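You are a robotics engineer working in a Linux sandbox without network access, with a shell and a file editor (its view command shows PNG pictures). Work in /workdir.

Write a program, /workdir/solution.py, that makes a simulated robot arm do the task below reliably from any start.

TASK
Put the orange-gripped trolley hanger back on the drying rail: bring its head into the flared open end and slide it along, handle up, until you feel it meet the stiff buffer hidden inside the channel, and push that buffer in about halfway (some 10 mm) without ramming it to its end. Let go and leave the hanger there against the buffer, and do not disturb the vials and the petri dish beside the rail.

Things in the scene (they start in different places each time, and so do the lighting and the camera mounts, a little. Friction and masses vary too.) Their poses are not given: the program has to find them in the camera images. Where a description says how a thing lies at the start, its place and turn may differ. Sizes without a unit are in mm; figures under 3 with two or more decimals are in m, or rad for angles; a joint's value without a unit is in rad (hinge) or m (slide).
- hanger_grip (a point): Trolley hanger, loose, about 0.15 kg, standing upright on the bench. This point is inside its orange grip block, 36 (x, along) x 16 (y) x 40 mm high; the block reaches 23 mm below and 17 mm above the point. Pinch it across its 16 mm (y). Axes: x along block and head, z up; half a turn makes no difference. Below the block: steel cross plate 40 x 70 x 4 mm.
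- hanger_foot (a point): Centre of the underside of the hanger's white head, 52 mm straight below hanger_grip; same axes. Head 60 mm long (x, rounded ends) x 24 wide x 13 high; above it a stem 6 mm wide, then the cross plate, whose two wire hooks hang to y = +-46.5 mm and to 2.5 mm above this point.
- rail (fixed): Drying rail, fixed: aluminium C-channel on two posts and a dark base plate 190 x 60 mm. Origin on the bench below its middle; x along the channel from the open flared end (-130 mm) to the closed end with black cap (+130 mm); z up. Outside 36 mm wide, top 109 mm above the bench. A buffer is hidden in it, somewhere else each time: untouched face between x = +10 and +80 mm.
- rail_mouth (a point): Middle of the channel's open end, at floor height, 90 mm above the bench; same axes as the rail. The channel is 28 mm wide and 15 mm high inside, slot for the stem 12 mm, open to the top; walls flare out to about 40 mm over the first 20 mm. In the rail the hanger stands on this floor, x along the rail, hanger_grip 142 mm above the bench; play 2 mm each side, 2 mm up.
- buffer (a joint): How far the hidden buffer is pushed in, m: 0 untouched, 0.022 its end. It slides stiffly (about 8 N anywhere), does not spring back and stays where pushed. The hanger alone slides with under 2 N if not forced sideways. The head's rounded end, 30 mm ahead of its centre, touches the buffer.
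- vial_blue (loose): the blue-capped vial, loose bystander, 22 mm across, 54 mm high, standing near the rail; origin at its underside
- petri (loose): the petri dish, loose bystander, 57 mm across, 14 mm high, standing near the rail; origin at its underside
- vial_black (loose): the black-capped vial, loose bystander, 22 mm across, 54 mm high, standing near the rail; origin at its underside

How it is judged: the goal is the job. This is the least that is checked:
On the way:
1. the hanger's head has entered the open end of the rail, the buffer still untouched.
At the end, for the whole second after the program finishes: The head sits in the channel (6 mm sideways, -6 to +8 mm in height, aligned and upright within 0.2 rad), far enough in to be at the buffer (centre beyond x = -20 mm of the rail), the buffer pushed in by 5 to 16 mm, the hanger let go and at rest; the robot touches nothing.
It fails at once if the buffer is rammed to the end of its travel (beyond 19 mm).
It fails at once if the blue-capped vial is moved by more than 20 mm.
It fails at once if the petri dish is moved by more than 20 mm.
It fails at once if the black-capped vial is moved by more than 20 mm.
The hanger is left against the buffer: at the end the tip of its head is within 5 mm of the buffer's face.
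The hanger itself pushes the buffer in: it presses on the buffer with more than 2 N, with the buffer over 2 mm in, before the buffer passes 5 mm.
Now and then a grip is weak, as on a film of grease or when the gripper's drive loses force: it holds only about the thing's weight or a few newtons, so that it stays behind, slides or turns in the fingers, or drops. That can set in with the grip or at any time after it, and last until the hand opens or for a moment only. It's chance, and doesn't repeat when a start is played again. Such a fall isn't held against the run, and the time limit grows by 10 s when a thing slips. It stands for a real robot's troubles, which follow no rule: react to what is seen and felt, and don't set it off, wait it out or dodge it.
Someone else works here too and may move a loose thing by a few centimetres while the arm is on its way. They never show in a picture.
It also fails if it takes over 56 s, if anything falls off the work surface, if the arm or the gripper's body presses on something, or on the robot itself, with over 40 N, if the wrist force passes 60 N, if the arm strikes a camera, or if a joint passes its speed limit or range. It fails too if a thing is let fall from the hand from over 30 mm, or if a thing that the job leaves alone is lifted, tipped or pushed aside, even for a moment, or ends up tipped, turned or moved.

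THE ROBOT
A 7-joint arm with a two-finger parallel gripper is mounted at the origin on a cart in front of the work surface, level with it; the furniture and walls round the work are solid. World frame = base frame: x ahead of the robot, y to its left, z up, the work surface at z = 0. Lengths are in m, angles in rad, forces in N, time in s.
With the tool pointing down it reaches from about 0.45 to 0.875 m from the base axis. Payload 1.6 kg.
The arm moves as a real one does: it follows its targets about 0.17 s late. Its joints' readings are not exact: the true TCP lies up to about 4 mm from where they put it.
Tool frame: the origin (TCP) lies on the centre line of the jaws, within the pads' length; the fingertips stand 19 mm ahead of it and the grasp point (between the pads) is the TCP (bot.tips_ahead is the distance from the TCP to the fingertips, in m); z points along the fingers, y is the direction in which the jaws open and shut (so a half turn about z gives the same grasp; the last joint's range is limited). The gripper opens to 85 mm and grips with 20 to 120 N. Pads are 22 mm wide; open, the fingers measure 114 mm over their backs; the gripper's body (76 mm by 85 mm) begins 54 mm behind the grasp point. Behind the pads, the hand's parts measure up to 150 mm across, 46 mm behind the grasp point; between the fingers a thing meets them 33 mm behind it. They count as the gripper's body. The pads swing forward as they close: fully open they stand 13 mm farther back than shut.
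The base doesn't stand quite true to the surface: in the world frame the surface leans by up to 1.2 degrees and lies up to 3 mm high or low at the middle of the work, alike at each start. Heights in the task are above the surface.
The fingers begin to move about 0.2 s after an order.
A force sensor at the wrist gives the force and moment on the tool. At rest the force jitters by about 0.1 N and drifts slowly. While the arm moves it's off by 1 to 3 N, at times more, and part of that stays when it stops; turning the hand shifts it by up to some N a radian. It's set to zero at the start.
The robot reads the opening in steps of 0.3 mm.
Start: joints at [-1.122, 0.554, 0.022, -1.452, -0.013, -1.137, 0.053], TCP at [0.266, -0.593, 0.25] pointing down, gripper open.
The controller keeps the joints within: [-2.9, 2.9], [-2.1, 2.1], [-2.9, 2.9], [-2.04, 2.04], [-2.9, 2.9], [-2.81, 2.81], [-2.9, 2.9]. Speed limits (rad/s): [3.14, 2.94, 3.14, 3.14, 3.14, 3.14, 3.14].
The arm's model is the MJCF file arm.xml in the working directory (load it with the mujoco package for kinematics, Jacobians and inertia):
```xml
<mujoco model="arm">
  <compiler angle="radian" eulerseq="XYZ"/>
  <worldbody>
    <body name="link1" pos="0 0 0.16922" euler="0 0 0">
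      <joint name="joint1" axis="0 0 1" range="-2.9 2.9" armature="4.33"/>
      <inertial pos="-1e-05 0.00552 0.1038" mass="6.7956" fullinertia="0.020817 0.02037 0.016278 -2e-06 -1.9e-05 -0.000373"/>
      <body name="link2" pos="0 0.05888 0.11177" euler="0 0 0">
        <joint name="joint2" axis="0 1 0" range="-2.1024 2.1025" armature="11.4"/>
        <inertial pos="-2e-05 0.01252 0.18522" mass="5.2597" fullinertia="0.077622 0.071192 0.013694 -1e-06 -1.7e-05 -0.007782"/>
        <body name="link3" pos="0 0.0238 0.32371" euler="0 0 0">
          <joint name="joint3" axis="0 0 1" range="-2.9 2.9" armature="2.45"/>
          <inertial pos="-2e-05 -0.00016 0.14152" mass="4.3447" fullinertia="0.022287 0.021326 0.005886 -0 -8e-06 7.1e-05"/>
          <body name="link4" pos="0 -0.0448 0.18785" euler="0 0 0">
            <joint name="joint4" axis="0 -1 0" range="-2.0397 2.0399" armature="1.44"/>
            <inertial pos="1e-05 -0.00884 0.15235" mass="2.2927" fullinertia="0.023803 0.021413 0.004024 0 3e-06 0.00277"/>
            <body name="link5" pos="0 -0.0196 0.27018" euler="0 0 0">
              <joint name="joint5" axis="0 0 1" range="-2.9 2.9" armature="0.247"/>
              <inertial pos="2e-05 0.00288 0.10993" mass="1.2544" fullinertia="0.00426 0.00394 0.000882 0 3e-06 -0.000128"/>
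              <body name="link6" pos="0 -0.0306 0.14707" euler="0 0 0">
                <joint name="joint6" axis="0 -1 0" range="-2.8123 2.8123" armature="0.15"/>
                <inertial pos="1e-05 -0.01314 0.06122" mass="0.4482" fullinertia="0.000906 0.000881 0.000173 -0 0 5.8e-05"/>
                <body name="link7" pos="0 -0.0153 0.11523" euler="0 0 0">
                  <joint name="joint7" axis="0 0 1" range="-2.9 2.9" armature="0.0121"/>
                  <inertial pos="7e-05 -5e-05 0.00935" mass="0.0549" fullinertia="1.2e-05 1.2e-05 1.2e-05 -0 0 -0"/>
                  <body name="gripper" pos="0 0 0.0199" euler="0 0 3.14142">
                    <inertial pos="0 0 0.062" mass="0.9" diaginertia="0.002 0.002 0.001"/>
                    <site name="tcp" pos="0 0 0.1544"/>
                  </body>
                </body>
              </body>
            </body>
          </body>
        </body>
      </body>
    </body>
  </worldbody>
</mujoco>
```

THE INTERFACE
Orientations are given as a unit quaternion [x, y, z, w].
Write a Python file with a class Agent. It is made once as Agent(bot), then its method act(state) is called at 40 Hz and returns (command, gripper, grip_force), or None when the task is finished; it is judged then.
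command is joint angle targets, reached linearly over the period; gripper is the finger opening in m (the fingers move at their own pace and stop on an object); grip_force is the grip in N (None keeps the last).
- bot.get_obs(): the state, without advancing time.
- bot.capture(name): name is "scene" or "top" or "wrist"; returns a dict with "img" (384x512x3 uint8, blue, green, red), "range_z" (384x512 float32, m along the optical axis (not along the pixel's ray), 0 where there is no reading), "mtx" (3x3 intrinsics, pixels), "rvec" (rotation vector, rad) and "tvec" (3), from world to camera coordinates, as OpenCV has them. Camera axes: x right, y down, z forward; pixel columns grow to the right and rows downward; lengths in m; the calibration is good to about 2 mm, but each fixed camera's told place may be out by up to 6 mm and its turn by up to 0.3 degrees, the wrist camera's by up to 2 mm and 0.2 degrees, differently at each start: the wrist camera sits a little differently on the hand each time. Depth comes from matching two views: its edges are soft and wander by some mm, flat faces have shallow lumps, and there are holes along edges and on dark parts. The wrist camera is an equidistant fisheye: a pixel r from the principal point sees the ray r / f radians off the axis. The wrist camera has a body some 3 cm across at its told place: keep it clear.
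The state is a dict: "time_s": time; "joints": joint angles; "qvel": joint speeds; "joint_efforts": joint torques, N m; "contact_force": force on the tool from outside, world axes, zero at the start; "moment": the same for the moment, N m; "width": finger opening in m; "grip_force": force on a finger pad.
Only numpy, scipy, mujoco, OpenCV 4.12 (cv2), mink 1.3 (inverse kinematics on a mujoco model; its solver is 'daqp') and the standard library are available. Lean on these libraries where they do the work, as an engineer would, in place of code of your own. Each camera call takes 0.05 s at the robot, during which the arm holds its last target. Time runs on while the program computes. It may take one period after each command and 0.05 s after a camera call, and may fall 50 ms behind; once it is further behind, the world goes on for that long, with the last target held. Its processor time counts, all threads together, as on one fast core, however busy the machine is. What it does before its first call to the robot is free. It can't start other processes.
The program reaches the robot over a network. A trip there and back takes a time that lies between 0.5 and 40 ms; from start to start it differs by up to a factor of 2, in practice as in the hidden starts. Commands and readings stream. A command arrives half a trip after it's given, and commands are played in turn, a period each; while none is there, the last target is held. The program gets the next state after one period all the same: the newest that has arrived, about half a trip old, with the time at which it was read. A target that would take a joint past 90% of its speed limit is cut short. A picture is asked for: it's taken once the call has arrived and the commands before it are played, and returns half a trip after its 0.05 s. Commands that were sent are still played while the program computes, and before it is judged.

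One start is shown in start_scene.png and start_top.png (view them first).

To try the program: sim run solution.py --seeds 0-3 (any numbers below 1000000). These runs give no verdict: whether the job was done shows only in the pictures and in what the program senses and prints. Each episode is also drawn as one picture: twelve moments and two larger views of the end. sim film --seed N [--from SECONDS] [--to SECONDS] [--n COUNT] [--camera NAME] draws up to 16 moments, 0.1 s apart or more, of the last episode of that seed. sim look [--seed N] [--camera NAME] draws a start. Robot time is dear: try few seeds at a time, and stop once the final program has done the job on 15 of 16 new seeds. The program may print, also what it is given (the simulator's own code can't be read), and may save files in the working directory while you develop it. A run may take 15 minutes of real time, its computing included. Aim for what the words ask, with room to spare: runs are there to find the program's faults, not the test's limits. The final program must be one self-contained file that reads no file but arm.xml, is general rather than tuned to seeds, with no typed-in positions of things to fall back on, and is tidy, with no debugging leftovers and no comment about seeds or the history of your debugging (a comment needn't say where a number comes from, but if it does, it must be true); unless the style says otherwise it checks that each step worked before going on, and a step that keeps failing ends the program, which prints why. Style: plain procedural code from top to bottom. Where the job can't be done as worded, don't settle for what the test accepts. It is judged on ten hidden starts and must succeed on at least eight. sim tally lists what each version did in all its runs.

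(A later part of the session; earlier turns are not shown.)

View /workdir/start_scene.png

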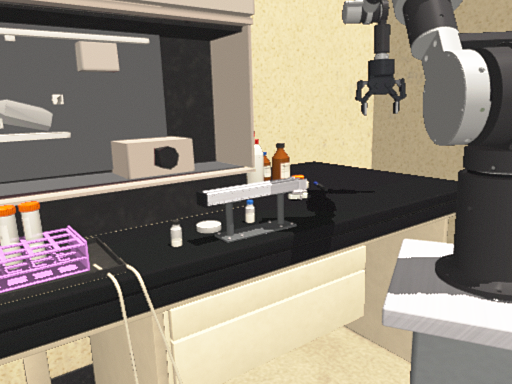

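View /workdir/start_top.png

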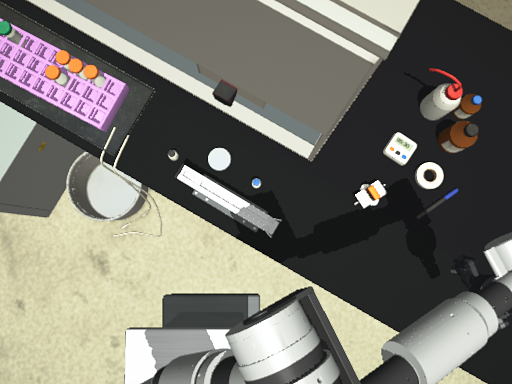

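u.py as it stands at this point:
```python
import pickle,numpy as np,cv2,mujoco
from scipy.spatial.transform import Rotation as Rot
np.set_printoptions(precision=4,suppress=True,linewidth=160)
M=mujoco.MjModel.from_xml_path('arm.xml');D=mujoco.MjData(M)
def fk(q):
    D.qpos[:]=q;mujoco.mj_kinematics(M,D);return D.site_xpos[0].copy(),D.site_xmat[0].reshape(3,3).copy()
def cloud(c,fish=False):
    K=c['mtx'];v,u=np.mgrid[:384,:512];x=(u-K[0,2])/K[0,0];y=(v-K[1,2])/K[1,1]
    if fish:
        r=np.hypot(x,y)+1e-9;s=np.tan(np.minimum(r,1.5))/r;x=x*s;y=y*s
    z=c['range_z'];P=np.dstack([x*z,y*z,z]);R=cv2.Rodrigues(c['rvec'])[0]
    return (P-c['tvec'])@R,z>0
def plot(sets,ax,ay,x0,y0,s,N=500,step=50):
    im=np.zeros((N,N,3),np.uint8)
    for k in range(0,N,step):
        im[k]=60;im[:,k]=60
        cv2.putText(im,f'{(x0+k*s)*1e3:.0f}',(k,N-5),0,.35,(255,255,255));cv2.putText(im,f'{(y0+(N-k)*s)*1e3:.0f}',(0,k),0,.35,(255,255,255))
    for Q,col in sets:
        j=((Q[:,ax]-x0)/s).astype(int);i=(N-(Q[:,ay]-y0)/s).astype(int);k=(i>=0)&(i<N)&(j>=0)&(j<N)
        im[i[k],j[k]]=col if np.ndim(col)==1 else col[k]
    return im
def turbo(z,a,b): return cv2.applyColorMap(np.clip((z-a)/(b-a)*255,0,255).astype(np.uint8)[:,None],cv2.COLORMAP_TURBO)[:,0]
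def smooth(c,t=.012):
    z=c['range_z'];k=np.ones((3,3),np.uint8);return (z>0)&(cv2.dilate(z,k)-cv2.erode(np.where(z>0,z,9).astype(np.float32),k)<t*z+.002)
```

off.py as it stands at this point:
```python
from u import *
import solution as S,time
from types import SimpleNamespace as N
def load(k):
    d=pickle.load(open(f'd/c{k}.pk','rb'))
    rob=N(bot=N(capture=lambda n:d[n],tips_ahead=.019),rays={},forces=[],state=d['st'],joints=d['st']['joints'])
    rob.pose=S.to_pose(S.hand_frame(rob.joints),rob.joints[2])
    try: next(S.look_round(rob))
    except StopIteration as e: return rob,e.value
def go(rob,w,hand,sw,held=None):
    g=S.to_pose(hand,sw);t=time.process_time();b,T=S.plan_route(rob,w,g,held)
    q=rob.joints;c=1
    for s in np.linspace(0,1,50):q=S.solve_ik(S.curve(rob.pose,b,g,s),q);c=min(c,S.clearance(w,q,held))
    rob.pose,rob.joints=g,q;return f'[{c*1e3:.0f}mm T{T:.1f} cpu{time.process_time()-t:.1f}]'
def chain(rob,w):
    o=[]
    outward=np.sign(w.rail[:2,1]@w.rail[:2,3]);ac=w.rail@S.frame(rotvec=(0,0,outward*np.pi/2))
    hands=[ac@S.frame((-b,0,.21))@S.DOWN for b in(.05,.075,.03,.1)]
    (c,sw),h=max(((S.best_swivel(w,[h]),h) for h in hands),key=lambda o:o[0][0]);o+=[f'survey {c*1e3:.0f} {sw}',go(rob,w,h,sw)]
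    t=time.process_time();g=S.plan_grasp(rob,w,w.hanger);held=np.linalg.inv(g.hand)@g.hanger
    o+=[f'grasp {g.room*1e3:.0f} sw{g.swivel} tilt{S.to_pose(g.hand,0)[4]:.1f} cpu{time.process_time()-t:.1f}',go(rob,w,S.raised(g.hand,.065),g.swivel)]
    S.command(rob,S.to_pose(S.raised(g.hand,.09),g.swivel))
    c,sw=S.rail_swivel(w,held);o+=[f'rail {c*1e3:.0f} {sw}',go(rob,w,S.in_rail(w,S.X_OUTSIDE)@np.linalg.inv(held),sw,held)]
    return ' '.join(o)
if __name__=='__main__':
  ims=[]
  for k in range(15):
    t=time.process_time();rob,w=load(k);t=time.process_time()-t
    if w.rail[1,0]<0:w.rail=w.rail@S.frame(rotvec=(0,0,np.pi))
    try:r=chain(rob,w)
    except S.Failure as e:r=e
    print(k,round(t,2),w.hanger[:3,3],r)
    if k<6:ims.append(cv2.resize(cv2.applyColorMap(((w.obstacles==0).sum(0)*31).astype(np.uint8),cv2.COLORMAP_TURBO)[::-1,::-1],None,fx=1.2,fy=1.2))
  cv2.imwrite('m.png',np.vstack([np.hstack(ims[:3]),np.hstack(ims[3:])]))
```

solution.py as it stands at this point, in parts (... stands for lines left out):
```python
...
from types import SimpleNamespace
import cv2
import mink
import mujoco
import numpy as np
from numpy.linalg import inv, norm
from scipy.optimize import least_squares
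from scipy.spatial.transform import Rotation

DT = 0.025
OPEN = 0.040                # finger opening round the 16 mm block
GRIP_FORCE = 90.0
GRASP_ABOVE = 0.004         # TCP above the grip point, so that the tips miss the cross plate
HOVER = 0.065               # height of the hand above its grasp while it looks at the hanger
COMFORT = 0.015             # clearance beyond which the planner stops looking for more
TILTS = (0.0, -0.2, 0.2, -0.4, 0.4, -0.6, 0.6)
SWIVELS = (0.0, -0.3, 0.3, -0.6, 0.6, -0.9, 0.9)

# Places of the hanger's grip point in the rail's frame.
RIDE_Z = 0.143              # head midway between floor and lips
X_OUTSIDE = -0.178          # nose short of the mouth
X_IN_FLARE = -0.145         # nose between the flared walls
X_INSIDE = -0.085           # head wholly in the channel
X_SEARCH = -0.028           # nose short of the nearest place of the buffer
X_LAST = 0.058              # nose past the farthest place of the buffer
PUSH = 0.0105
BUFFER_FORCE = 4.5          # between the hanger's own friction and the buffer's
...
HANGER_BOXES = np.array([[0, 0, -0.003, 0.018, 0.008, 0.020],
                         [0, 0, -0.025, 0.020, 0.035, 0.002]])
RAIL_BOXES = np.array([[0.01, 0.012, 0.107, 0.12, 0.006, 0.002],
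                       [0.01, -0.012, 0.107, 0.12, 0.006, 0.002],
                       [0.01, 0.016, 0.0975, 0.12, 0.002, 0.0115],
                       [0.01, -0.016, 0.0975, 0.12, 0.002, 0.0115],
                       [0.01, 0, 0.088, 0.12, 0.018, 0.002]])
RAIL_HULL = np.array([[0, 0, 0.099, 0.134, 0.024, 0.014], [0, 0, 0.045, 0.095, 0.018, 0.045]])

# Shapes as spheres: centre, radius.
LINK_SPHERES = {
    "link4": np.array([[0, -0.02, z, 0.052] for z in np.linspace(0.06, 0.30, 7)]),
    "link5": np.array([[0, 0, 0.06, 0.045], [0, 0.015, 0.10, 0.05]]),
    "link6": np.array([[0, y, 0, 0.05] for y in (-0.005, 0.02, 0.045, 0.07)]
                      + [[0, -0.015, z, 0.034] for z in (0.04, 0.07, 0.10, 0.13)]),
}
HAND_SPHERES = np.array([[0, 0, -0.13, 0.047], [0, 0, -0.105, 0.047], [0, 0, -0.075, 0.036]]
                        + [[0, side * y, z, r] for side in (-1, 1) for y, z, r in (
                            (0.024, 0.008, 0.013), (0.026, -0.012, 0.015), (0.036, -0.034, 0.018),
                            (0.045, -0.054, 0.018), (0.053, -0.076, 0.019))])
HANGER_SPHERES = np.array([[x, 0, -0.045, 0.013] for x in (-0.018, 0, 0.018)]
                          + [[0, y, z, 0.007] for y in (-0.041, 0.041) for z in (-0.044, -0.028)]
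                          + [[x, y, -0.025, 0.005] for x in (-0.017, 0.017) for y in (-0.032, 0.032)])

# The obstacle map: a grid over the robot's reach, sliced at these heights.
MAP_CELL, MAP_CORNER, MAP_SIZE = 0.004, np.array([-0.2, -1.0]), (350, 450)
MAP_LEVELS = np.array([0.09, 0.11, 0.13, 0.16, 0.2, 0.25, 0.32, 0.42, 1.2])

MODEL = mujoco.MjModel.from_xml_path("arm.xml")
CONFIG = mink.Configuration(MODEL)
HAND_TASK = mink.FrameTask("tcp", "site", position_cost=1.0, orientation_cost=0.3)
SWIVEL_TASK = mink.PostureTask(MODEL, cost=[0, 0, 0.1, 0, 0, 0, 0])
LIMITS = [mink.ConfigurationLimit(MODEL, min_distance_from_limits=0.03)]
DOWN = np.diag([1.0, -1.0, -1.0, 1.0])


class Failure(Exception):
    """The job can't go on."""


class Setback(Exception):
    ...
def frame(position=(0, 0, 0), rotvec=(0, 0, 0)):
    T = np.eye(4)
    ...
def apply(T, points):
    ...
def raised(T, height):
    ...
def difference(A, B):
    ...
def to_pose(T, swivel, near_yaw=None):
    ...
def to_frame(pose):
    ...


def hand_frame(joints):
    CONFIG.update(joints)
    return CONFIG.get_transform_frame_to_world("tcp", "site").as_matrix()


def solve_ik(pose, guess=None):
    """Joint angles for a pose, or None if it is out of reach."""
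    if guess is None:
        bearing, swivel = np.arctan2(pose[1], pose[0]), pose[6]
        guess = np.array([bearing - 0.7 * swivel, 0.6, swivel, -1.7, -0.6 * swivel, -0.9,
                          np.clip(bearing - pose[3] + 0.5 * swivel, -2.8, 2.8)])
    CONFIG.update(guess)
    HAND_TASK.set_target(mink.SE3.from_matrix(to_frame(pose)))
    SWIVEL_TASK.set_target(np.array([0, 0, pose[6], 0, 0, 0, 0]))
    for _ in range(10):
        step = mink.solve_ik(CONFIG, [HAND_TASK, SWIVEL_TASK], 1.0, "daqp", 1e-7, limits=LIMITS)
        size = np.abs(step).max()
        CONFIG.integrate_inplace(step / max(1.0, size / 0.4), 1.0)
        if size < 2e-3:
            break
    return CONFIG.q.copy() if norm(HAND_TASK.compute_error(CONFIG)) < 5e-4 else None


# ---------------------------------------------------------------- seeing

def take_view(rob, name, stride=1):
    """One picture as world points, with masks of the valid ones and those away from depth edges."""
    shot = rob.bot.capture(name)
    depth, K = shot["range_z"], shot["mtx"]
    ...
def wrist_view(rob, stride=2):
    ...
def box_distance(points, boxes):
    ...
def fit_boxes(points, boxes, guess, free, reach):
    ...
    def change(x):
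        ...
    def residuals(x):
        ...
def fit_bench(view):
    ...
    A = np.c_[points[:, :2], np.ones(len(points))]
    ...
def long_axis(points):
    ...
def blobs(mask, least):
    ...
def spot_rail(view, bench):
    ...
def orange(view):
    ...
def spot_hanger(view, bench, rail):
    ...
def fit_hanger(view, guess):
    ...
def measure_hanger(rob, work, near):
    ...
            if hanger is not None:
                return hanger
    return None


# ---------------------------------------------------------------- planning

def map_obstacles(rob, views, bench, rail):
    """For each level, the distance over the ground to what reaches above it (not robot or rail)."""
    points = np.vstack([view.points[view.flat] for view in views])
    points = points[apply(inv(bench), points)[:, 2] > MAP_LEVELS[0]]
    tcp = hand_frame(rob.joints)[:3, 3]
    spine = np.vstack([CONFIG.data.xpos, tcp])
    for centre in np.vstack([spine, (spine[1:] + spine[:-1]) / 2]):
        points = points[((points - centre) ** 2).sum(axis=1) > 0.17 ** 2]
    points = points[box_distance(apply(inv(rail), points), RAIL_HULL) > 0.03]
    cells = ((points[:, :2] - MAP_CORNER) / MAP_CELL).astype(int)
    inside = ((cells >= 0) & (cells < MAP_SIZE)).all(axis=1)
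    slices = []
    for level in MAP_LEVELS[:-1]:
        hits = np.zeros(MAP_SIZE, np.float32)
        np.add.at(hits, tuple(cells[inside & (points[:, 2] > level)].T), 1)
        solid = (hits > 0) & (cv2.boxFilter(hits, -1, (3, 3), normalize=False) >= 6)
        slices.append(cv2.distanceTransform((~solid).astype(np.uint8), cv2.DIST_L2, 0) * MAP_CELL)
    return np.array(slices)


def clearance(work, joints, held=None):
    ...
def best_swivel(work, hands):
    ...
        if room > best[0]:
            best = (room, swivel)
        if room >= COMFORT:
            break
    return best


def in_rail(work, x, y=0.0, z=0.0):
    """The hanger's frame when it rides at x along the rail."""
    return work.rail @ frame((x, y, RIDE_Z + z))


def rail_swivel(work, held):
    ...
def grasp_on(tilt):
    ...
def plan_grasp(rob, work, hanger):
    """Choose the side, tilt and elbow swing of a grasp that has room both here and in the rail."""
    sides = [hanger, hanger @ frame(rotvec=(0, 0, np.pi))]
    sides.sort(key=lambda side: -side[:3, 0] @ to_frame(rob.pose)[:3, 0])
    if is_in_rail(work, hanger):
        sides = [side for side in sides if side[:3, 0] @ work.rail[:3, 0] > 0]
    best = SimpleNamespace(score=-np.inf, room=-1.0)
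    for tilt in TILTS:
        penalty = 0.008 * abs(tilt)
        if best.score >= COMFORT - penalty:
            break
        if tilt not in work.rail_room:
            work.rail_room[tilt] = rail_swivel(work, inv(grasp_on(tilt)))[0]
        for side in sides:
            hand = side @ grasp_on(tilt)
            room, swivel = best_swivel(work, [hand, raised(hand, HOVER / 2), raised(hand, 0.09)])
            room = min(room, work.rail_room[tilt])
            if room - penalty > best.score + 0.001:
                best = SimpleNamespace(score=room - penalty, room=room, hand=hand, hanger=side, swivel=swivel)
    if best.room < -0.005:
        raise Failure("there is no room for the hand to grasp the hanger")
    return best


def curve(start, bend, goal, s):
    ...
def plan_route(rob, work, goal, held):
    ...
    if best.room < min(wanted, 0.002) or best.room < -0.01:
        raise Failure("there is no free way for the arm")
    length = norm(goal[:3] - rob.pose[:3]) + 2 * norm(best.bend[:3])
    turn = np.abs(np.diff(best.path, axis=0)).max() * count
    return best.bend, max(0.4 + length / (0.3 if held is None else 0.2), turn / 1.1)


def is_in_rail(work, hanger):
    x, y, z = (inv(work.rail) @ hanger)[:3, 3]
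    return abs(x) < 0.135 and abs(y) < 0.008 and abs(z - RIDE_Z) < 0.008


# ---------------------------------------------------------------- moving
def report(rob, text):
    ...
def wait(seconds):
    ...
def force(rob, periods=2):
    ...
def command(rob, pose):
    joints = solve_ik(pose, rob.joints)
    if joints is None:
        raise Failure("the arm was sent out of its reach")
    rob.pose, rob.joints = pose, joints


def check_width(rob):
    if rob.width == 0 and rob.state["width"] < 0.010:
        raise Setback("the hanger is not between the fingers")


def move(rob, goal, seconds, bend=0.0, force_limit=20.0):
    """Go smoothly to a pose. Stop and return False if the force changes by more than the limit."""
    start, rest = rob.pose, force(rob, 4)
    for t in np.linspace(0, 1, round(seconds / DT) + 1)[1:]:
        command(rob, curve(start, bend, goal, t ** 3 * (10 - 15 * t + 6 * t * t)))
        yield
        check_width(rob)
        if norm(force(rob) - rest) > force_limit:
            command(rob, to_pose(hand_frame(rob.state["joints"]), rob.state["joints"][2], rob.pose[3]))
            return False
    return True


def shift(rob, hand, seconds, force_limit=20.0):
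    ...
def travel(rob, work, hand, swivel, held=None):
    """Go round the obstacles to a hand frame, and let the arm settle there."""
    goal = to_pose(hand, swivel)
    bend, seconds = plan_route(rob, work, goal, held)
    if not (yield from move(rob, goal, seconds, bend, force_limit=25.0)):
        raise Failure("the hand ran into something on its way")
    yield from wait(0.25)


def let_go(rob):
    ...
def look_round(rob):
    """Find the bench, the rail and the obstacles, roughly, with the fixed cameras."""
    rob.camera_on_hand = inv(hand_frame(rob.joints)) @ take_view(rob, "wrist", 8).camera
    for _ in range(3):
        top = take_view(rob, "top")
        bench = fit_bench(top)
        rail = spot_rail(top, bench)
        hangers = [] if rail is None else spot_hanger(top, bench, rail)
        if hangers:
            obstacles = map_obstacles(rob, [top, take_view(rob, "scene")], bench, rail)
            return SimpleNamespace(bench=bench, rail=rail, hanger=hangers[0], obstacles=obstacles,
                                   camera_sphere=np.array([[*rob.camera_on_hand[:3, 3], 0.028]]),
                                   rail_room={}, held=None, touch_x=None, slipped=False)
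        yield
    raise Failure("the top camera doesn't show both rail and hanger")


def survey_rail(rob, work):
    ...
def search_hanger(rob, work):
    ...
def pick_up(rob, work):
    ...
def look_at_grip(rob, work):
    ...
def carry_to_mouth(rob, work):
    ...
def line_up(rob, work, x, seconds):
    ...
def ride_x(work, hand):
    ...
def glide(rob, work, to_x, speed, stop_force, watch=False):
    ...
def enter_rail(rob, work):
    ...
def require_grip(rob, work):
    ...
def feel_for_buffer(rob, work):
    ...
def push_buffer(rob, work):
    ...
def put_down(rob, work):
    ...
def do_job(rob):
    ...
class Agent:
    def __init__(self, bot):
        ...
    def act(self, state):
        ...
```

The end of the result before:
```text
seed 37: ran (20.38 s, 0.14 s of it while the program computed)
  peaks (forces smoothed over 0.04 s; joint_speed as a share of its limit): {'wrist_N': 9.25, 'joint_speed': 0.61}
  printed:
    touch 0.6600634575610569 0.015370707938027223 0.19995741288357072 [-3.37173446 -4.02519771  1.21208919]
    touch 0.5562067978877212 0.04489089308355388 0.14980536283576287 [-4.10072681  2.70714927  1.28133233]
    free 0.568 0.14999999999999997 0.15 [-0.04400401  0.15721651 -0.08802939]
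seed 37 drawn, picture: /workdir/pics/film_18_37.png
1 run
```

```bash
cd /workdir; python - <<'E'
import re
s=open('solution.py').read()
def rep(a,b,new):
    global s
    i=s.index(a);j=s.index(b,i);s=s[:i]+new+s[j:]
def sub(a,b):
    global s
    assert s.count(a)==1,(a,s.count(a));s=s.replace(a,b)
sub("OPEN = 0.040 ","OPEN = 0.036 ")
sub("COMFORT = 0.015 ","COMFORT = 0.025 ")
sub("-0.9, 0.9)","-0.9, 0.9, -1.2)")
sub("TILTS = (0.0, -0.2, 0.2, -0.4, 0.4, -0.6, 0.6)","TILTS = (0.0, -0.15, 0.15, -0.3, 0.3, -0.45, 0.45, -0.6, 0.6)")
rep("RAIL_HULL =","HANGER_SPHERES =",'''RAIL_HULL = np.array([[0, 0, 0.098, 0.132, 0.018, 0.012],
                      [-0.122, 0, 0.098, 0.010, 0.024, 0.013],
                      [0, 0, 0.045, 0.095, 0.018, 0.045]])

# Shapes as spheres: centre, radius.
LINK_SPHERES = {
    "link4": np.array([[0, -0.02, z, 0.046] for z in np.linspace(0.06, 0.30, 9)]),
    "link5": np.array([[0, 0, 0.06, 0.036], [0, 0, 0.09, 0.036], [0, 0.025, 0.10, 0.036]]),
    "link6": np.array([[0, y, 0, 0.041] for y in (0, 0.02, 0.04, 0.06)]
                      + [[0.025 * np.cos(a), y, 0.025 * np.sin(a), 0.017]
                         for y in (-0.015, 0.084) for a in np.arange(8) * np.pi / 4]
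                      + [[0, -0.015, z, 0.029] for z in np.linspace(0.04, 0.13, 5)]),
}
FINGER_OUTLINE = ((0.017, 0.011), (0.020, -0.005), (0.025, -0.020), (0.036, -0.033),
                  (0.042, -0.046), (0.048, -0.059), (0.054, -0.072), (0.059, -0.085))
HAND_SPHERES = np.array([[0, 0, z, 0.044] for z in (-0.135, -0.12, -0.105)] + [[0, 0, -0.08, 0.036]]
                        + [[x, side * y, z, 0.009] for x in (-0.006, 0.006) for side in (-1, 1)
                           for y, z in FINGER_OUTLINE])
''')
rep("MAP_CELL, MAP","MODEL =",'''MAP_CELL, MAP_CORNER, MAP_SIZE = 0.004, np.array([0.0, -0.9]), (260, 350)
MAP_LEVELS = np.r_[np.arange(0.09, 0.55, 0.03), 1.2]

''')
sub("# The obstacle map: a grid over the robot's reach, sliced at these heights.","# The obstacle map: a grid over the robot's reach, in layers between these heights.")
rep("def solve_ik","# ----",'''def solve_ik(pose, guess=None):
    """Joint angles for a pose, and by how much they miss it."""
    if guess is None:
        bearing, swivel = np.arctan2(pose[1], pose[0]), pose[6]
        guess = np.array([bearing - 0.7 * swivel, 0.6, swivel, -1.7, -0.6 * swivel, -0.9,
                          np.clip(bearing - pose[3] + 0.5 * swivel, -2.8, 2.8)])
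    CONFIG.update(guess)
    HAND_TASK.set_target(mink.SE3.from_matrix(to_frame(pose)))
    SWIVEL_TASK.set_target(np.array([0, 0, pose[6], 0, 0, 0, 0]))
    for _ in range(10):
        step = mink.solve_ik(CONFIG, [HAND_TASK, SWIVEL_TASK], 1.0, "daqp", 1e-7, limits=LIMITS)
        size = np.abs(step).max()
        CONFIG.integrate_inplace(step / max(1.0, size / 0.4), 1.0)
        if size < 0.01:
            break
    return CONFIG.q.copy(), norm(HAND_TASK.compute_error(CONFIG))


''')
rep("def map_obstacles","def in_rail",'''def map_obstacles(rob, views, rail):
    """For each layer, the level distance to the nearest thing in it, bar the robot and the rail."""
    tcp = hand_frame(rob.joints)[:3, 3]
    spine = np.vstack([CONFIG.data.xpos, tcp])
    solid = []
    for view in views:
        points = view.points[view.flat & (view.points[..., 2] > MAP_LEVELS[0])]
        for centre in np.vstack([spine, (spine[1:] + spine[:-1]) / 2]):
            points = points[((points - centre) ** 2).sum(axis=1) > 0.17 ** 2]
        points = points[box_distance(apply(inv(rail), points), RAIL_HULL) > 0.03]
        sight = points - view.camera[:3, 3]
        sight[:, 2] = 0
        solid += [points, points + 0.02 * sight / norm(sight, axis=1, keepdims=True)]  # walls have depth
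    points = np.vstack(solid)
    cells = ((points[:, :2] - MAP_CORNER) / MAP_CELL).astype(int)
    inside = ((cells >= 0) & (cells < MAP_SIZE)).all(axis=1)
    layers = []
    for low, high in zip(MAP_LEVELS, MAP_LEVELS[1:]):
        hits = np.zeros(MAP_SIZE, np.float32)
        np.add.at(hits, tuple(cells[inside & (points[:, 2] > low) & (points[:, 2] <= high)].T), 1)
        free = (hits == 0) | (cv2.boxFilter(hits, -1, (3, 3), normalize=False) < 5)
        layers.append(cv2.distanceTransform(free.astype(np.uint8), cv2.DIST_L2, 0) * MAP_CELL)
    return np.array(layers)


def clearance(work, joints, held=None):
    """Least gap between the obstacles and the arm, its camera and what it holds.

    A gap to the rail counts double, as the rail's place is known much better than the map.
    """
    hand = hand_frame(joints)
    parts = [(hand, HAND_SPHERES), (hand, work.camera_sphere)]
    for name, spheres in LINK_SPHERES.items():
        body = CONFIG.data.body(name)
        parts.append((np.c_[body.xmat.reshape(3, 3), body.xpos], spheres))
    if held is not None:
        parts.append((hand @ held, HANGER_SPHERES))
    centres = np.vstack([apply(T, spheres[:, :3]) for T, spheres in parts])
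    radii = np.concatenate([spheres[:, 3] for _, spheres in parts])
    i, j = np.clip(((centres[:, :2] - MAP_CORNER) / MAP_CELL).astype(int), 0, np.subtract(MAP_SIZE, 1)).T
    z = centres[:, 2]
    off_layer = z - np.clip(z, MAP_LEVELS[:-1, None], MAP_LEVELS[1:, None])
    to_map = np.hypot(work.obstacles[:, i, j], off_layer).min(axis=0) - radii
    to_rail = box_distance(apply(inv(work.rail), centres), RAIL_HULL) - radii
    return min(to_map.min(), 2 * to_rail.min())


def best_swivel(work, hands):
    """The elbow swing that leaves most room at all these hand frames, as (clearance, swivel)."""
    best = (-1.0, 0.0)
    for swivel in SWIVELS:
        room, joints = COMFORT, None
        for hand in hands:
            joints, miss = solve_ik(to_pose(hand, swivel), joints)
            near_limit = miss > 5e-4 or joints[3] < -1.99 or abs(joints[6]) > 2.8
            room = -1.0 if near_limit else min(room, clearance(work, joints))
            if room <= best[0] + 0.001:
                break
        if room > best[0] + 0.001:
            best = (room, swivel)
        if room >= COMFORT - 0.001:
            break
    return best


''')
sub("map_obstacles(rob, [top, take_view(rob, \"scene\")], bench, rail)","map_obstacles(rob, [top, take_view(rob, \"scene\")], rail)")
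sub("-side[:3, 0] @ to_frame(rob.pose)[:3, 0])","-side[:3, 0] @ (work.rail + 0.5 * to_frame(rob.pose))[:3, 0])")
sub("penalty = 0.008 * abs(tilt)","penalty = 0.015 * abs(tilt)")
sub("if best.score >= COMFORT - penalty:","if best.score >= COMFORT - penalty - 0.001:")
rep("def curve","def is_in_rail",'''def curve(start, bends, goal, s):
    """A line from start to goal, bent early by bends[0] and late by bends[1]."""
    return start + s * (goal - start) + 6 * s * (1 - s) * ((1 - s) * bends[0] + s * bends[1])


def plan_route(rob, work, goal, held):
    """Bend the way to the goal at random until it keeps clear; return the bends and the time it takes."""
    count = 6 + int(norm(goal[:3] - rob.pose[:3]) / 0.025 + abs(goal[3] - rob.pose[3]) / 0.3)
    steps = np.arange(1, count + 1) / count
    ends = [min(COMFORT, clearance(work, joints, held)) - 0.003 for joints in (rob.joints, solve_ik(goal)[0])]
    wanted = np.minimum(max(min(ends), 0.012), np.minimum(ends[0] + 0.04 * steps, ends[1] + 0.04 * (1 - steps)))
    spread = np.array([0.025, 0.025, 0.015, 0.25, 0.1 * (held is None), 0, 0.2])
    random = np.random.default_rng(0)
    best = SimpleNamespace(lack=np.inf, bends=STRAIGHT)
    for attempt in range(150):
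        bends = best.bends + (attempt > 0) * random.normal(0, spread, (2, 7)) * (random.random((2, 7)) < 0.5)
        bends[:, 2] = np.clip(bends[:, 2], 0, 0.08)
        poses, path, rooms, lack = [rob.pose], [rob.joints], [], 0.0
        for s, gap in zip(steps, wanted):
            poses.append(curve(rob.pose, bends, goal, s))
            joints, miss = solve_ik(poses[-1], path[-1])
            path.append(joints)
            rooms.append(clearance(work, joints, held) if miss < 0.001 else -0.02 - miss)
            lack += max(gap - rooms[-1], 0)
            if lack >= best.lack:
                break
        if lack < best.lack:
            best = SimpleNamespace(lack=lack, bends=bends, poses=np.array(poses), path=path, room=min(rooms))
        if best.lack < 0.002:
            break
    if best.room < min(*ends, 0.003):
        raise Failure("there is no free way for the arm")
    length = norm(np.diff(best.poses[:, :3], axis=0), axis=1).sum()
    turn = (np.abs(np.diff(best.path, axis=0)).max(axis=1) * count).max()
    return best.bends, max(0.4 + length / (0.3 if held is None else 0.22), turn / 1.2)


''')
sub("DOWN = np.diag([1.0, -1.0, -1.0, 1.0])","DOWN = np.diag([1.0, -1.0, -1.0, 1.0])\nSTRAIGHT = np.zeros((2, 7))")
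sub("""    joints = solve_ik(pose, rob.joints)
    if joints is None:""","""    joints, miss = solve_ik(pose, rob.joints)
    if miss > 0.003:""")
sub("seconds, bend=0.0,","seconds, bends=STRAIGHT,");sub("curve(start, bend, goal, t","curve(start, bends, goal, t")
sub("bend, seconds = plan","bends, seconds = plan");sub("seconds, bend, force","seconds, bends, force")
open('solution.py','w').write(s)
s=open('off.py').read()
sub("q=S.solve_ik(S.curve(rob.pose,b,g,s),q);","q=S.solve_ik(S.curve(rob.pose,b,g,s),q)[0];")
sub("    try:r=chain(rob,w)\n    except S.Failure as e:r=e","    o=[]\n    try:r=chain(rob,w,o)\n    except S.Failure as e:r=(o,e)")
sub("def chain(rob,w):\n    o=[]","def chain(rob,w,o):")
s=s.replace("*31","*15")
open('off.py','w').write(s)
E
OMP_NUM_THREADS=1 OPENBLAS_NUM_THREADS=1 python off.py
```

```text
0 0.23 [ 0.3447 -0.4223  0.0508] survey 25 0.0 [51mm T2.7 cpu0.0] grasp 25 sw0.0 tilt-0.0 cpu0.0 [66mm T2.5 cpu0.1] rail 25 0.0 [30mm T1.9 cpu0.0]
1 0.2 [ 0.4373 -0.3769  0.0469] survey 25 0.0 [42mm T2.6 cpu0.0] grasp 25 sw0.0 tilt-0.0 cpu0.0 [22mm T4.0 cpu0.0] rail 25 0.0 [22mm T1.4 cpu0.1]
2 0.21 [ 0.5083 -0.3233  0.0537] survey 25 0.0 [51mm T2.5 cpu0.0] grasp 24 sw-0.6 tilt0.3 cpu0.1 [23mm T3.7 cpu0.3] rail 25 -0.3 [23mm T5.8 cpu0.3]
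3 0.21 [ 0.4956 -0.2223  0.0515] survey 25 -0.3 [73mm T2.3 cpu0.0] grasp 25 sw0.0 tilt-0.0 cpu0.0 [35mm T1.1 cpu0.0] rail 25 -0.6 [20mm T4.6 cpu0.1]
4 0.2 [ 0.4877 -0.1318  0.0531] survey 25 0.0 [45mm T2.7 cpu0.0] grasp 25 sw0.0 tilt-0.2 cpu0.0 [32mm T5.0 cpu0.1] rail 25 0.0 [12mm T0.5 cpu0.0]
5 0.2 [ 0.3815 -0.2652  0.0557] survey 25 0.0 [55mm T2.2 cpu0.0] grasp 1 sw-0.6 tilt-0.0 cpu0.1 [23mm T1.6 cpu0.0] rail 25 -0.3 [15mm T1.2 cpu0.0]
6 0.2 [ 0.3121 -0.3614  0.045 ] survey 25 0.0 [49mm T2.7 cpu0.1] grasp 25 sw-0.3 tilt-0.0 cpu0.0 [73mm T4.0 cpu0.1] rail 25 -0.6 [30mm T1.6 cpu0.0]
7 0.21 [ 0.4573 -0.2852  0.056 ] survey 25 -0.6 [73mm T2.3 cpu0.0] grasp 25 sw0.0 tilt-0.0 cpu0.0 [30mm T1.3 cpu0.0] rail 25 -0.6 [28mm T0.8 cpu0.0]
8 0.2 [ 0.4441 -0.2802  0.0541] survey 25 -0.6 [74mm T2.1 cpu0.0] grasp 25 sw0.3 tilt-0.2 cpu0.0 [19mm T3.8 cpu0.1] rail 25 -0.3 [14mm T0.6 cpu0.0]
9 0.2 [ 0.5169 -0.4231  0.056 ] survey 25 0.0 [44mm T2.8 cpu0.1] grasp 25 sw0.9 tilt-0.2 cpu0.0 [23mm T5.9 cpu0.3] rail 25 -0.6 [29mm T3.8 cpu0.1]
10 0.2 [ 0.5098 -0.2371  0.047 ] survey 25 -0.6 [66mm T2.3 cpu0.0] grasp 25 sw-0.3 tilt0.2 cpu0.0 [31mm T2.7 cpu0.0] rail 25 -0.6 [6mm T9.8 cpu0.3]
11 0.21 [ 0.3744 -0.3006  0.0413] survey 25 -0.9 [75mm T2.2 cpu0.0] grasp 25 sw-0.9 tilt0.0 cpu0.0 [25mm T2.5 cpu0.0] rail 25 -0.6 [30mm T5.3 cpu0.1]
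12 0.2 [ 0.5024 -0.3174  0.0504] survey 25 0.0 [39mm T2.2 cpu0.0] grasp 25 sw0.0 tilt0.6 cpu0.2 [34mm T2.1 cpu0.1] rail 25 -0.3 [23mm T5.6 cpu0.3]
13 0.2 [ 0.4524 -0.4561  0.0483] survey 25 0.0 [59mm T2.8 cpu0.1] grasp 25 sw0.0 tilt-0.0 cpu0.0 [32mm T7.3 cpu0.2] rail 25 0.0 [30mm T2.1 cpu0.1]
14 0.2 [ 0.4061 -0.177   0.0595] survey 25 0.0 [43mm T2.3 cpu0.0] grasp 25 sw-0.9 tilt-0.2 cpu0.0 [33mm T2.6 cpu0.0] rail 25 0.0 [12mm T1.2 cpu0.0]
```

```bash
cd /workdir; cat > ed.py <<'E'
class F:
    def __init__(s,p='solution.py'): s.p=p;s.s=open(p).read()
    def rep(s,a,b,new):
        i=s.s.index(a);j=s.s.index(b,i);s.s=s.s[:i]+new+s.s[j:]
    def sub(s,a,b):
        assert s.s.count(a)==1,(a,s.s.count(a));s.s=s.s.replace(a,b)
    def save(s): open(s.p,'w').write(s.s)
E
python - <<'E'
from ed import F
f=F()
f.rep("    best = SimpleNamespace(lack=np.inf","def is_in_rail",'''    speed = 0.3 if held is None else 0.22
    best = SimpleNamespace(cost=np.inf, bends=STRAIGHT)
    for attempt in range(200):
        bends = best.bends * random.choice([1, 1, 1, 0.4], (2, 7))
        bends += (attempt > 0) * random.normal(0, spread, (2, 7)) * (random.random((2, 7)) < 0.25)
        bends[:, 2] = np.clip(bends[:, 2], 0, 0.08)
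        pose, joints, room, lack, seconds = rob.pose, rob.joints, np.inf, 0.0, 0.5
        for s, gap in zip(steps, wanted):
            last_pose, last_joints = pose, joints
            pose = curve(rob.pose, bends, goal, s)
            joints, miss = solve_ik(pose, joints)
            here = clearance(work, joints, held) if miss < 0.001 else -0.02 - miss
            room, lack = min(room, here), lack + max(gap - here, 0)
            seconds = max(seconds, 0.3 + count * norm(pose[:3] - last_pose[:3]) / speed,
                          count * np.abs(joints - last_joints).max() / 1.25)
            if seconds + 500 * lack >= best.cost:
                break
        else:
            best = SimpleNamespace(cost=seconds + 500 * lack, bends=bends, lack=lack, room=room, seconds=seconds)
        if best.lack < 0.002 and (attempt == 0 or best.seconds < 1.5 + 0.025 * attempt):
            break
    if best.room < min(*ends, 0.003):
        raise Failure("there is no free way for the arm")
    return best.bends, best.seconds


''')
f.save()
E
OMP_NUM_THREADS=1 OPENBLAS_NUM_THREADS=1 python off.py
cat > hooks.py <<'E'

import pickle,sys,os,time
_A=Agent
class Agent(_A):
    def __init__(s,bot):
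        s.log=[];s.caps=[];s.notes=[]
        def cap(n):
            c=bot.capture(n)
            s.caps.append((n,s.rob.state,s.where(),c));return c
        _A.__init__(s,SimpleNamespace(capture=cap,tips_ahead=bot.tips_ahead))
    def where(s):
        f=sys._getframe();o=[]
        while f: o.append(f.f_code.co_name);f=f.f_back
        return o[2:6]
    def act(s,st):
        r=_A.act(s,st)
        g=s.job;w=g.gi_frame.f_locals.get('work') if g.gi_frame else None;names=[]
        while g is not None and g.gi_frame: names.append(g.gi_code.co_name);g=g.gi_yieldfrom
        if w is not None: s.w=w
        s.log.append((st,s.rob.pose.copy(),names,None if w is None else (w.rail.copy(),w.held)))
        if r is None:
            key=int(abs(s.caps[1][3]['tvec'][0])*1e5)
            w=getattr(s,'w',None)
            pickle.dump((s.log,s.caps,None if w is None else {k:v for k,v in vars(w).items() if k!='obstacles'}),open(f'd/r{key}.pk','wb'));print('log',key)
        return r
E
cat > go.sh <<'E'
cat solution.py hooks.py > dev.py; sim run dev.py --seeds $1
E
sh go.sh 1
```

```text
0 0.25 [ 0.3447 -0.4223  0.0508] survey 25 0.0 [51mm T2.6 cpu0.0] grasp 25 sw0.0 tilt-0.0 cpu0.0 [67mm T2.0 cpu0.1] rail 25 0.0 [30mm T1.8 cpu0.0]
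1 0.21 [ 0.4373 -0.3769  0.0469] survey 25 0.0 [42mm T2.5 cpu0.0] grasp 25 sw0.0 tilt-0.0 cpu0.0 [20mm T2.4 cpu0.4] rail 25 0.0 [22mm T1.5 cpu0.0]
2 0.2 [ 0.5083 -0.3233  0.0537] survey 25 0.0 [64mm T2.5 cpu0.3] grasp 24 sw-0.6 tilt0.3 cpu0.1 [20mm T2.9 cpu0.9] rail 25 -0.3 [22mm T3.3 cpu0.5]
3 0.2 [ 0.4956 -0.2223  0.0515] survey 25 -0.3 [73mm T2.2 cpu0.0] grasp 25 sw0.0 tilt-0.0 cpu0.0 [35mm T1.0 cpu0.0] rail 25 -0.6 [22mm T2.0 cpu0.1]
4 0.19 [ 0.4877 -0.1318  0.0531] survey 25 0.0 [45mm T2.6 cpu0.0] grasp 25 sw0.0 tilt-0.2 cpu0.0 [25mm T2.3 cpu0.2] rail 25 0.0 [12mm T0.5 cpu0.0]
5 0.2 [ 0.3815 -0.2652  0.0557] survey 25 0.0 [55mm T2.1 cpu0.0] grasp 1 sw-0.6 tilt-0.0 cpu0.1 [31mm T1.6 cpu0.1] rail 25 -0.3 [15mm T1.2 cpu0.0]
6 0.2 [ 0.3121 -0.3614  0.045 ] survey 25 0.0 [52mm T2.6 cpu0.4] grasp 25 sw-0.3 tilt-0.0 cpu0.0 [76mm T2.8 cpu0.3] rail 25 -0.6 [30mm T1.5 cpu0.0]
7 0.21 [ 0.4573 -0.2852  0.056 ] survey 25 -0.6 [73mm T2.2 cpu0.0] grasp 25 sw0.0 tilt-0.0 cpu0.0 [30mm T1.2 cpu0.0] rail 25 -0.6 [28mm T0.7 cpu0.0]
8 0.2 [ 0.4441 -0.2802  0.0541] survey 25 -0.6 [74mm T2.0 cpu0.0] grasp 25 sw0.3 tilt-0.2 cpu0.0 [25mm T2.0 cpu0.2] rail 25 -0.3 [14mm T0.5 cpu0.0]
9 0.2 [ 0.5169 -0.4231  0.056 ] (['survey 25 0.0', '[48mm T2.5 cpu0.4]'], Failure('there is no free way for the arm'))
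10 0.2 [ 0.5098 -0.2371  0.047 ] survey 25 -0.6 [66mm T2.2 cpu0.0] grasp 25 sw-0.3 tilt0.2 cpu0.0 [31mm T2.6 cpu0.0] rail 25 -0.6 [9mm T5.0 cpu0.7]
11 0.21 [ 0.3744 -0.3006  0.0413] survey 25 -0.9 [75mm T2.1 cpu0.0] grasp 25 sw-0.9 tilt0.0 cpu0.0 [25mm T2.4 cpu0.0] rail 25 -0.6 [22mm T3.9 cpu0.4]
12 0.2 [ 0.5024 -0.3174  0.0504] survey 25 0.0 [39mm T2.1 cpu0.0] grasp 25 sw0.0 tilt0.6 cpu0.2 [30mm T2.9 cpu0.4] rail 25 -0.3 [25mm T4.0 cpu0.9]
13 0.21 [ 0.4524 -0.4561  0.0483] survey 25 0.0 [52mm T2.7 cpu0.5] grasp 25 sw0.0 tilt-0.0 cpu0.0 [20mm T2.6 cpu0.8] rail 25 0.0 [20mm T2.0 cpu0.1]
14 0.2 [ 0.4061 -0.177   0.0595] survey 25 0.0 [43mm T2.2 cpu0.0] grasp 25 sw-0.9 tilt-0.2 cpu0.0 [33mm T2.5 cpu0.0] rail 25 0.0 [10mm T1.3 cpu0.0]
seed 1: ran (27.7 s, 0.23 s of it while the program computed)
  peaks (forces smoothed over 0.04 s; joint_speed as a share of its limit): {'wrist_N': 17.22, 'joint_speed': 0.58}
  printed:
      8.5 s: grasped the hanger
      8.9 s: the hanger caught on something as it was lifted
     13.9 s: grasped the hanger
     14.2 s: the hanger caught on something as it was lifted
     19.3 s: grasped the hanger
     19.6 s: the hanger caught on something as it was lifted
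     24.6 s: grasped the hanger
     25.0 s: the hanger caught on something as it was lifted
     26.4 s: giving up: too many setbacks
    log 14571
seed 1 drawn, picture: /workdir/pics/film_19_1.png
1 run
```

```bash
cd /workdir; cat > lg.py <<'E'
from u import *
import sys,solution as S
log,caps,w=pickle.load(open(f'd/r{sys.argv[1]}.pk','rb'))
t0,t1,st=float(sys.argv[2]),float(sys.argv[3]),int(sys.argv[4])
Ri=np.linalg.inv(w['rail'])
for s,pose,names,x in log[::st]:
    if t0<=s['time_s']<=t1:
        p=S.apply(Ri,S.hand_frame(s['joints'])[:3,3])*1e3;c=S.apply(Ri,pose[:3])*1e3
        print(f"{s['time_s']:.2f}",p.round(1),c.round(1),'F',(Ri[:3,:3]@s['contact_force']).round(1),'M',(Ri[:3,:3]@s['moment']).round(2),round(s['width']*1e3,1),round(s['grip_force']),'/'.join(names[1:]))
E
python lg.py 14571 6.6 10 2
```

```text
6.62 [-487.    77.1   99.4] [-487.    77.    99.1] F [5.2 1.2 0.1] M [ 0.01 -0.03  0.07] 36.0 0 pick_up/shift/move
6.67 [-487.    77.1   99.4] [-487.    77.    98.1] F [ 4.9  1.2 -0. ] M [ 0.01 -0.02  0.07] 36.0 0 pick_up/shift/move
6.72 [-487.1   77.1   99.4] [-487.    77.    96.4] F [4.8 1.2 0.3] M [ 0.02 -0.04  0.08] 36.0 0 pick_up/shift/move
6.78 [-487.1   77.    99.4] [-487.    77.1   93.9] F [5.  1.3 0.1] M [ 0.02 -0.02  0.08] 36.0 0 pick_up/shift/move
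6.83 [-487.3   76.7   99.4] [-487.    77.1   90.7] F [5.1 1.4 0.2] M [ 0.01 -0.02  0.08] 36.0 0 pick_up/shift/move
6.88 [-487.6   76.3   98.9] [-487.    77.2   87. ] F [5.2 1.1 0.4] M [ 0.02 -0.04  0.08] 36.0 0 pick_up/shift/move
6.92 [-487.9   75.8   97.7] [-487.    77.2   82.8] F [5.  1.4 0.4] M [-0.01 -0.02  0.08] 36.0 0 pick_up/shift/move
6.97 [-488.    75.7   95.5] [-487.    77.3   78.5] F [5.  1.5 0.7] M [ 0.01 -0.02  0.08] 36.0 0 pick_up/shift/move
7.03 [-488.    76.    92.4] [-487.    77.4   74.1] F [4.6 1.3 0.5] M [ 0.01 -0.02  0.06] 36.0 0 pick_up/shift/move
7.08 [-487.8   76.4   88.5] [-487.    77.4   69.9] F [4.8 1.5 0.8] M [ 0.03 -0.02  0.08] 36.0 0 pick_up/shift/move
7.12 [-487.7   76.8   84.3] [-487.    77.5   66.2] F [5.1 1.9 0.9] M [ 0.02 -0.02  0.07] 36.0 0 pick_up/shift/move
7.17 [-487.6   77.1   79.8] [-487.    77.5   63. ] F [ 4.9  1.9 -0.2] M [ 0.01 -0.03  0.08] 36.0 0 pick_up/shift/move
7.22 [-487.5   77.4   75.4] [-487.    77.6   60.5] F [ 4.1  1.2 -0.7] M [ 0.01 -0.02  0.06] 36.0 0 pick_up/shift/move
7.28 [-487.5   77.7   71.2] [-487.    77.6   58.8] F [ 4.1  0.8 -0.4] M [ 0.01 -0.04  0.07] 36.0 0 pick_up/shift/move
7.33 [-487.4   77.9   67.3] [-487.    77.6   57.8] F [4.1 1.4 0.2] M [-0.01 -0.04  0.08] 36.0 0 pick_up/shift/move
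7.38 [-487.4   78.    64.1] [-487.    77.6   57.4] F [4.3 1.3 0.1] M [ 0.   -0.02  0.07] 36.0 0 pick_up/shift/move
7.42 [-487.4   78.1   61.5] [-487.    77.6   57.3] F [ 4.5  1.5 -0.2] M [ 0.01 -0.02  0.06] 36.0 0 pick_up/shift/move
7.47 [-487.4   78.2   59.6] [-487.    77.6   57.3] F [4.7 1.3 0.2] M [ 0.03 -0.03  0.07] 36.0 0 pick_up/wait
7.53 [-487.5   78.2   58.5] [-487.    77.6   57.3] F [ 4.5  1.6 -0.1] M [ 0.01 -0.03  0.09] 36.0 0 pick_up/wait
7.58 [-487.5   78.1   57.9] [-487.    77.6   57.3] F [4.6 1.3 0.1] M [ 0.01 -0.01  0.08] 36.0 0 pick_up/wait
7.62 [-487.6   78.    57.7] [-487.    77.6   57.3] F [ 4.9  1.2 -0.1] M [ 0.01 -0.02  0.07] 36.0 0 pick_up/wait
7.77 [-487.6   77.8   57.7] [-487.    77.6   57.3] F [4.7 1.  0.4] M [ 0.01 -0.02  0.06] 36.0 0 pick_up/wait
7.82 [-487.5   77.7   57.7] [-487.    77.6   57.3] F [4.7 1.1 0.6] M [ 0.   -0.03  0.06] 36.0 0 pick_up/wait
7.87 [-487.4   77.6   57.7] [-487.    77.6   57.3] F [4.7 1.  0.4] M [ 0.   -0.02  0.07] 36.0 0 pick_up/wait
7.92 [-487.4   77.6   57.7] [-487.    77.6   57.3] F [4.6 1.1 0.2] M [ 0.01 -0.03  0.07] 36.0 0 pick_up/wait
7.97 [-487.3   77.6   57.7] [-487.    77.6   57.3] F [4.6 0.7 0.3] M [-0.   -0.04  0.05] 36.0 0 pick_up/wait
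8.02 [-487.3   77.6   57.7] [-487.    77.6   57.3] F [4.6 0.9 0.4] M [ 0.01 -0.03  0.08] 31.2 0 pick_up/wait
8.07 [-487.2   77.6   57.6] [-487.    77.6   57.3] F [4.8 1.  0.2] M [ 0.01 -0.02  0.07] 24.0 0 pick_up/wait
8.12 [-487.2   77.6   57.5] [-487.    77.6   57.3] F [5.2 1.5 4.2] M [ 0.   -0.06  0.15] 16.6 7 pick_up/wait
8.17 [-487.3   77.4   57.7] [-487.    77.6   57.3] F [ 6.   2.  16.9] M [ 0.15 -0.16  0.07] 14.6 89 pick_up/wait
8.22 [-487.3   77.4   57.7] [-487.    77.6   57.3] F [ 5.9  2.2 17.2] M [ 0.24 -0.15  0.03] 14.6 89 pick_up/wait
8.27 [-487.3   77.4   57.7] [-487.    77.6   57.3] F [ 5.7  2.2 16.9] M [ 0.24 -0.13  0.04] 14.6 89 pick_up/wait
8.32 [-487.3   77.4   57.7] [-487.    77.6   57.3] F [ 5.6  2.3 17.1] M [ 0.22 -0.14  0.07] 14.6 89 pick_up/wait
8.37 [-487.3   77.4   57.7] [-487.    77.6   57.3] F [ 5.7  2.3 17.3] M [ 0.25 -0.13  0.05] 14.6 89 pick_up/wait
8.42 [-487.3   77.4   57.7] [-487.    77.6   57.3] F [ 5.7  2.2 17.3] M [ 0.22 -0.14  0.05] 14.6 89 pick_up/wait
8.47 [-487.3   77.4   57.7] [-487.    77.6   57.3] F [ 5.7  2.1 17.2] M [ 0.25 -0.14  0.04] 14.6 89 pick_up/wait
8.52 [-487.3   77.4   57.7] [-487.    77.6   57.3] F [ 5.7  2.3 17.3] M [ 0.23 -0.14  0.05] 14.6 89 pick_up/wait
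8.65 [-487.3   77.4   57.7] [-487.    77.6   57.5] F [ 5.8  2.2 17.1] M [ 0.24 -0.13  0.04] 14.6 89 carry_to_mouth/shift/move
8.70 [-487.3   77.4   57.7] [-487.    77.6   58.6] F [ 5.8  2.3 17.2] M [ 0.23 -0.14  0.05] 14.6 89 carry_to_mouth/shift/move
8.75 [-487.3   77.4   57.7] [-487.    77.6   60.6] F [ 5.7  2.1 17.3] M [ 0.22 -0.14  0.06] 14.6 89 carry_to_mouth/shift/move
8.80 [-487.3   77.4   57.7] [-487.    77.5   63.3] F [ 5.4  2.1 15.1] M [ 0.19 -0.09  0.07] 14.6 89 carry_to_mouth/shift/move
8.85 [-487.3   77.4   57.8] [-487.    77.5   66. ] F [3.8 0.8 2.1] M [-0.05  0.2   0.06] 14.6 87 carry_to_mouth/shift/move
8.90 [-487.1   77.7   58.1] [-487.1   77.7   58.1] F [ 4.3  0.8 -1.3] M [-0.03  0.01  0.09] 14.6 87 put_down/let_go
8.95 [-486.6   78.4   59.1] [-487.1   77.7   58.1] F [ 4.8  1.3 -1.9] M [-0.   -0.02  0.07] 14.6 87 put_down/let_go
9.00 [-486.6   78.4   60.3] [-487.1   77.7   58.1] F [ 4.5  0.8 -0.9] M [-0.02 -0.    0.09] 14.6 87 put_down/let_go
9.05 [-486.7   78.2   60.3] [-487.1   77.7   58.1] F [ 4.9  1.1 -1.6] M [ 0.02 -0.03  0.07] 14.6 87 put_down/let_go
9.10 [-486.9   77.9   59.9] [-487.1   77.7   58.1] F [ 4.4  1.1 -1.4] M [ 0.04 -0.04  0.06] 14.6 87 put_down/let_go
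9.15 [-487.    77.8   59.4] [-487.1   77.7   58.1] F [ 4.6  0.8 -0.9] M [ 0.01 -0.03  0.08] 16.0 13 put_down/let_go
9.20 [-487.    77.8   58.9] [-487.1   77.7   58.1] F [4.8 1.  0.2] M [ 0.02 -0.04  0.06] 22.9 0 put_down/let_go
9.25 [-487.    77.8   58.6] [-487.1   77.7   58.1] F [4.9 0.9 0.2] M [ 0.01 -0.03  0.06] 30.3 0 put_down/let_go/shift/move
9.30 [-487.1   77.8   58.4] [-487.1   77.7   58.5] F [4.9 1.1 0.2] M [ 0.01 -0.02  0.08] 35.8 0 put_down/let_go/shift/move
9.35 [-487.1   77.7   58.3] [-487.    77.7   60. ] F [4.7 1.2 0.2] M [ 0.01 -0.03  0.08] 36.0 0 put_down/let_go/shift/move
9.40 [-487.1   77.7   58.3] [-487.    77.7   62.8] F [4.8 1.1 0. ] M [ 0.03 -0.01  0.07] 36.0 0 put_down/let_go/shift/move
9.45 [-487.1   77.7   58.3] [-487.    77.6   67.1] F [4.7 1.2 0.3] M [ 0.02 -0.02  0.07] 36.0 0 put_down/let_go/shift/move
9.50 [-487.    77.8   58.4] [-486.9   77.5   72.7] F [ 4.7  1.  -0.2] M [ 0.   -0.01  0.08] 36.0 0 put_down/let_go/shift/move
9.55 [-486.7   78.4   59.2] [-486.9   77.4   79.4] F [ 5.3  1.2 -0.2] M [ 0.01 -0.02  0.08] 36.0 0 put_down/let_go/shift/move
9.60 [-486.3   78.8   61.4] [-486.8   77.3   86.7] F [ 5.2  1.5 -0.3] M [ 0.   -0.03  0.08] 36.0 0 put_down/let_go/shift/move
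9.65 [-486.3   78.7   65.3] [-486.7   77.2   94.3] F [ 4.4  0.8 -0.5] M [ 0.01 -0.02  0.09] 36.0 0 put_down/let_go/shift/move
9.70 [-486.3   78.4   70.7] [-486.7   77.1  101.7] F [ 4.8  0.8 -0. ] M [ 0.   -0.02  0.08] 36.0 0 put_down/let_go/shift/move
9.75 [-486.4   77.9   77.3] [-486.6   77.   108.4] F [4.8 1.4 0.4] M [ 0.   -0.03  0.09] 36.0 0 put_down/let_go/shift/move
9.80 [-486.5   77.5   84.6] [-486.5   76.9  114. ] F [4.1 1.  1.1] M [ 0.03 -0.01  0.08] 36.0 0 put_down/let_go/shift/move
9.85 [-486.6   77.    92.3] [-486.5   76.8  118.3] F [4.4 1.1 0.5] M [ 0.02 -0.03  0.09] 36.0 0 put_down/let_go/shift/move
9.90 [-486.7   76.6   99.7] [-486.5   76.8  121.1] F [4.5 1.4 0.1] M [ 0.02 -0.03  0.07] 36.0 0 put_down/let_go/shift/move
9.95 [-486.8   76.4  106.5] [-486.5   76.7  122.6] F [ 4.5  1.  -0.2] M [ 0.   -0.02  0.07] 36.0 0 put_down/let_go/shift/move
10.00 [-486.9   76.2  112.3] [-486.5   76.7  123. ] F [5.2 0.7 0.3] M [ 0.02 -0.02  0.09] 36.0 0 put_down/let_go/shift/move
```

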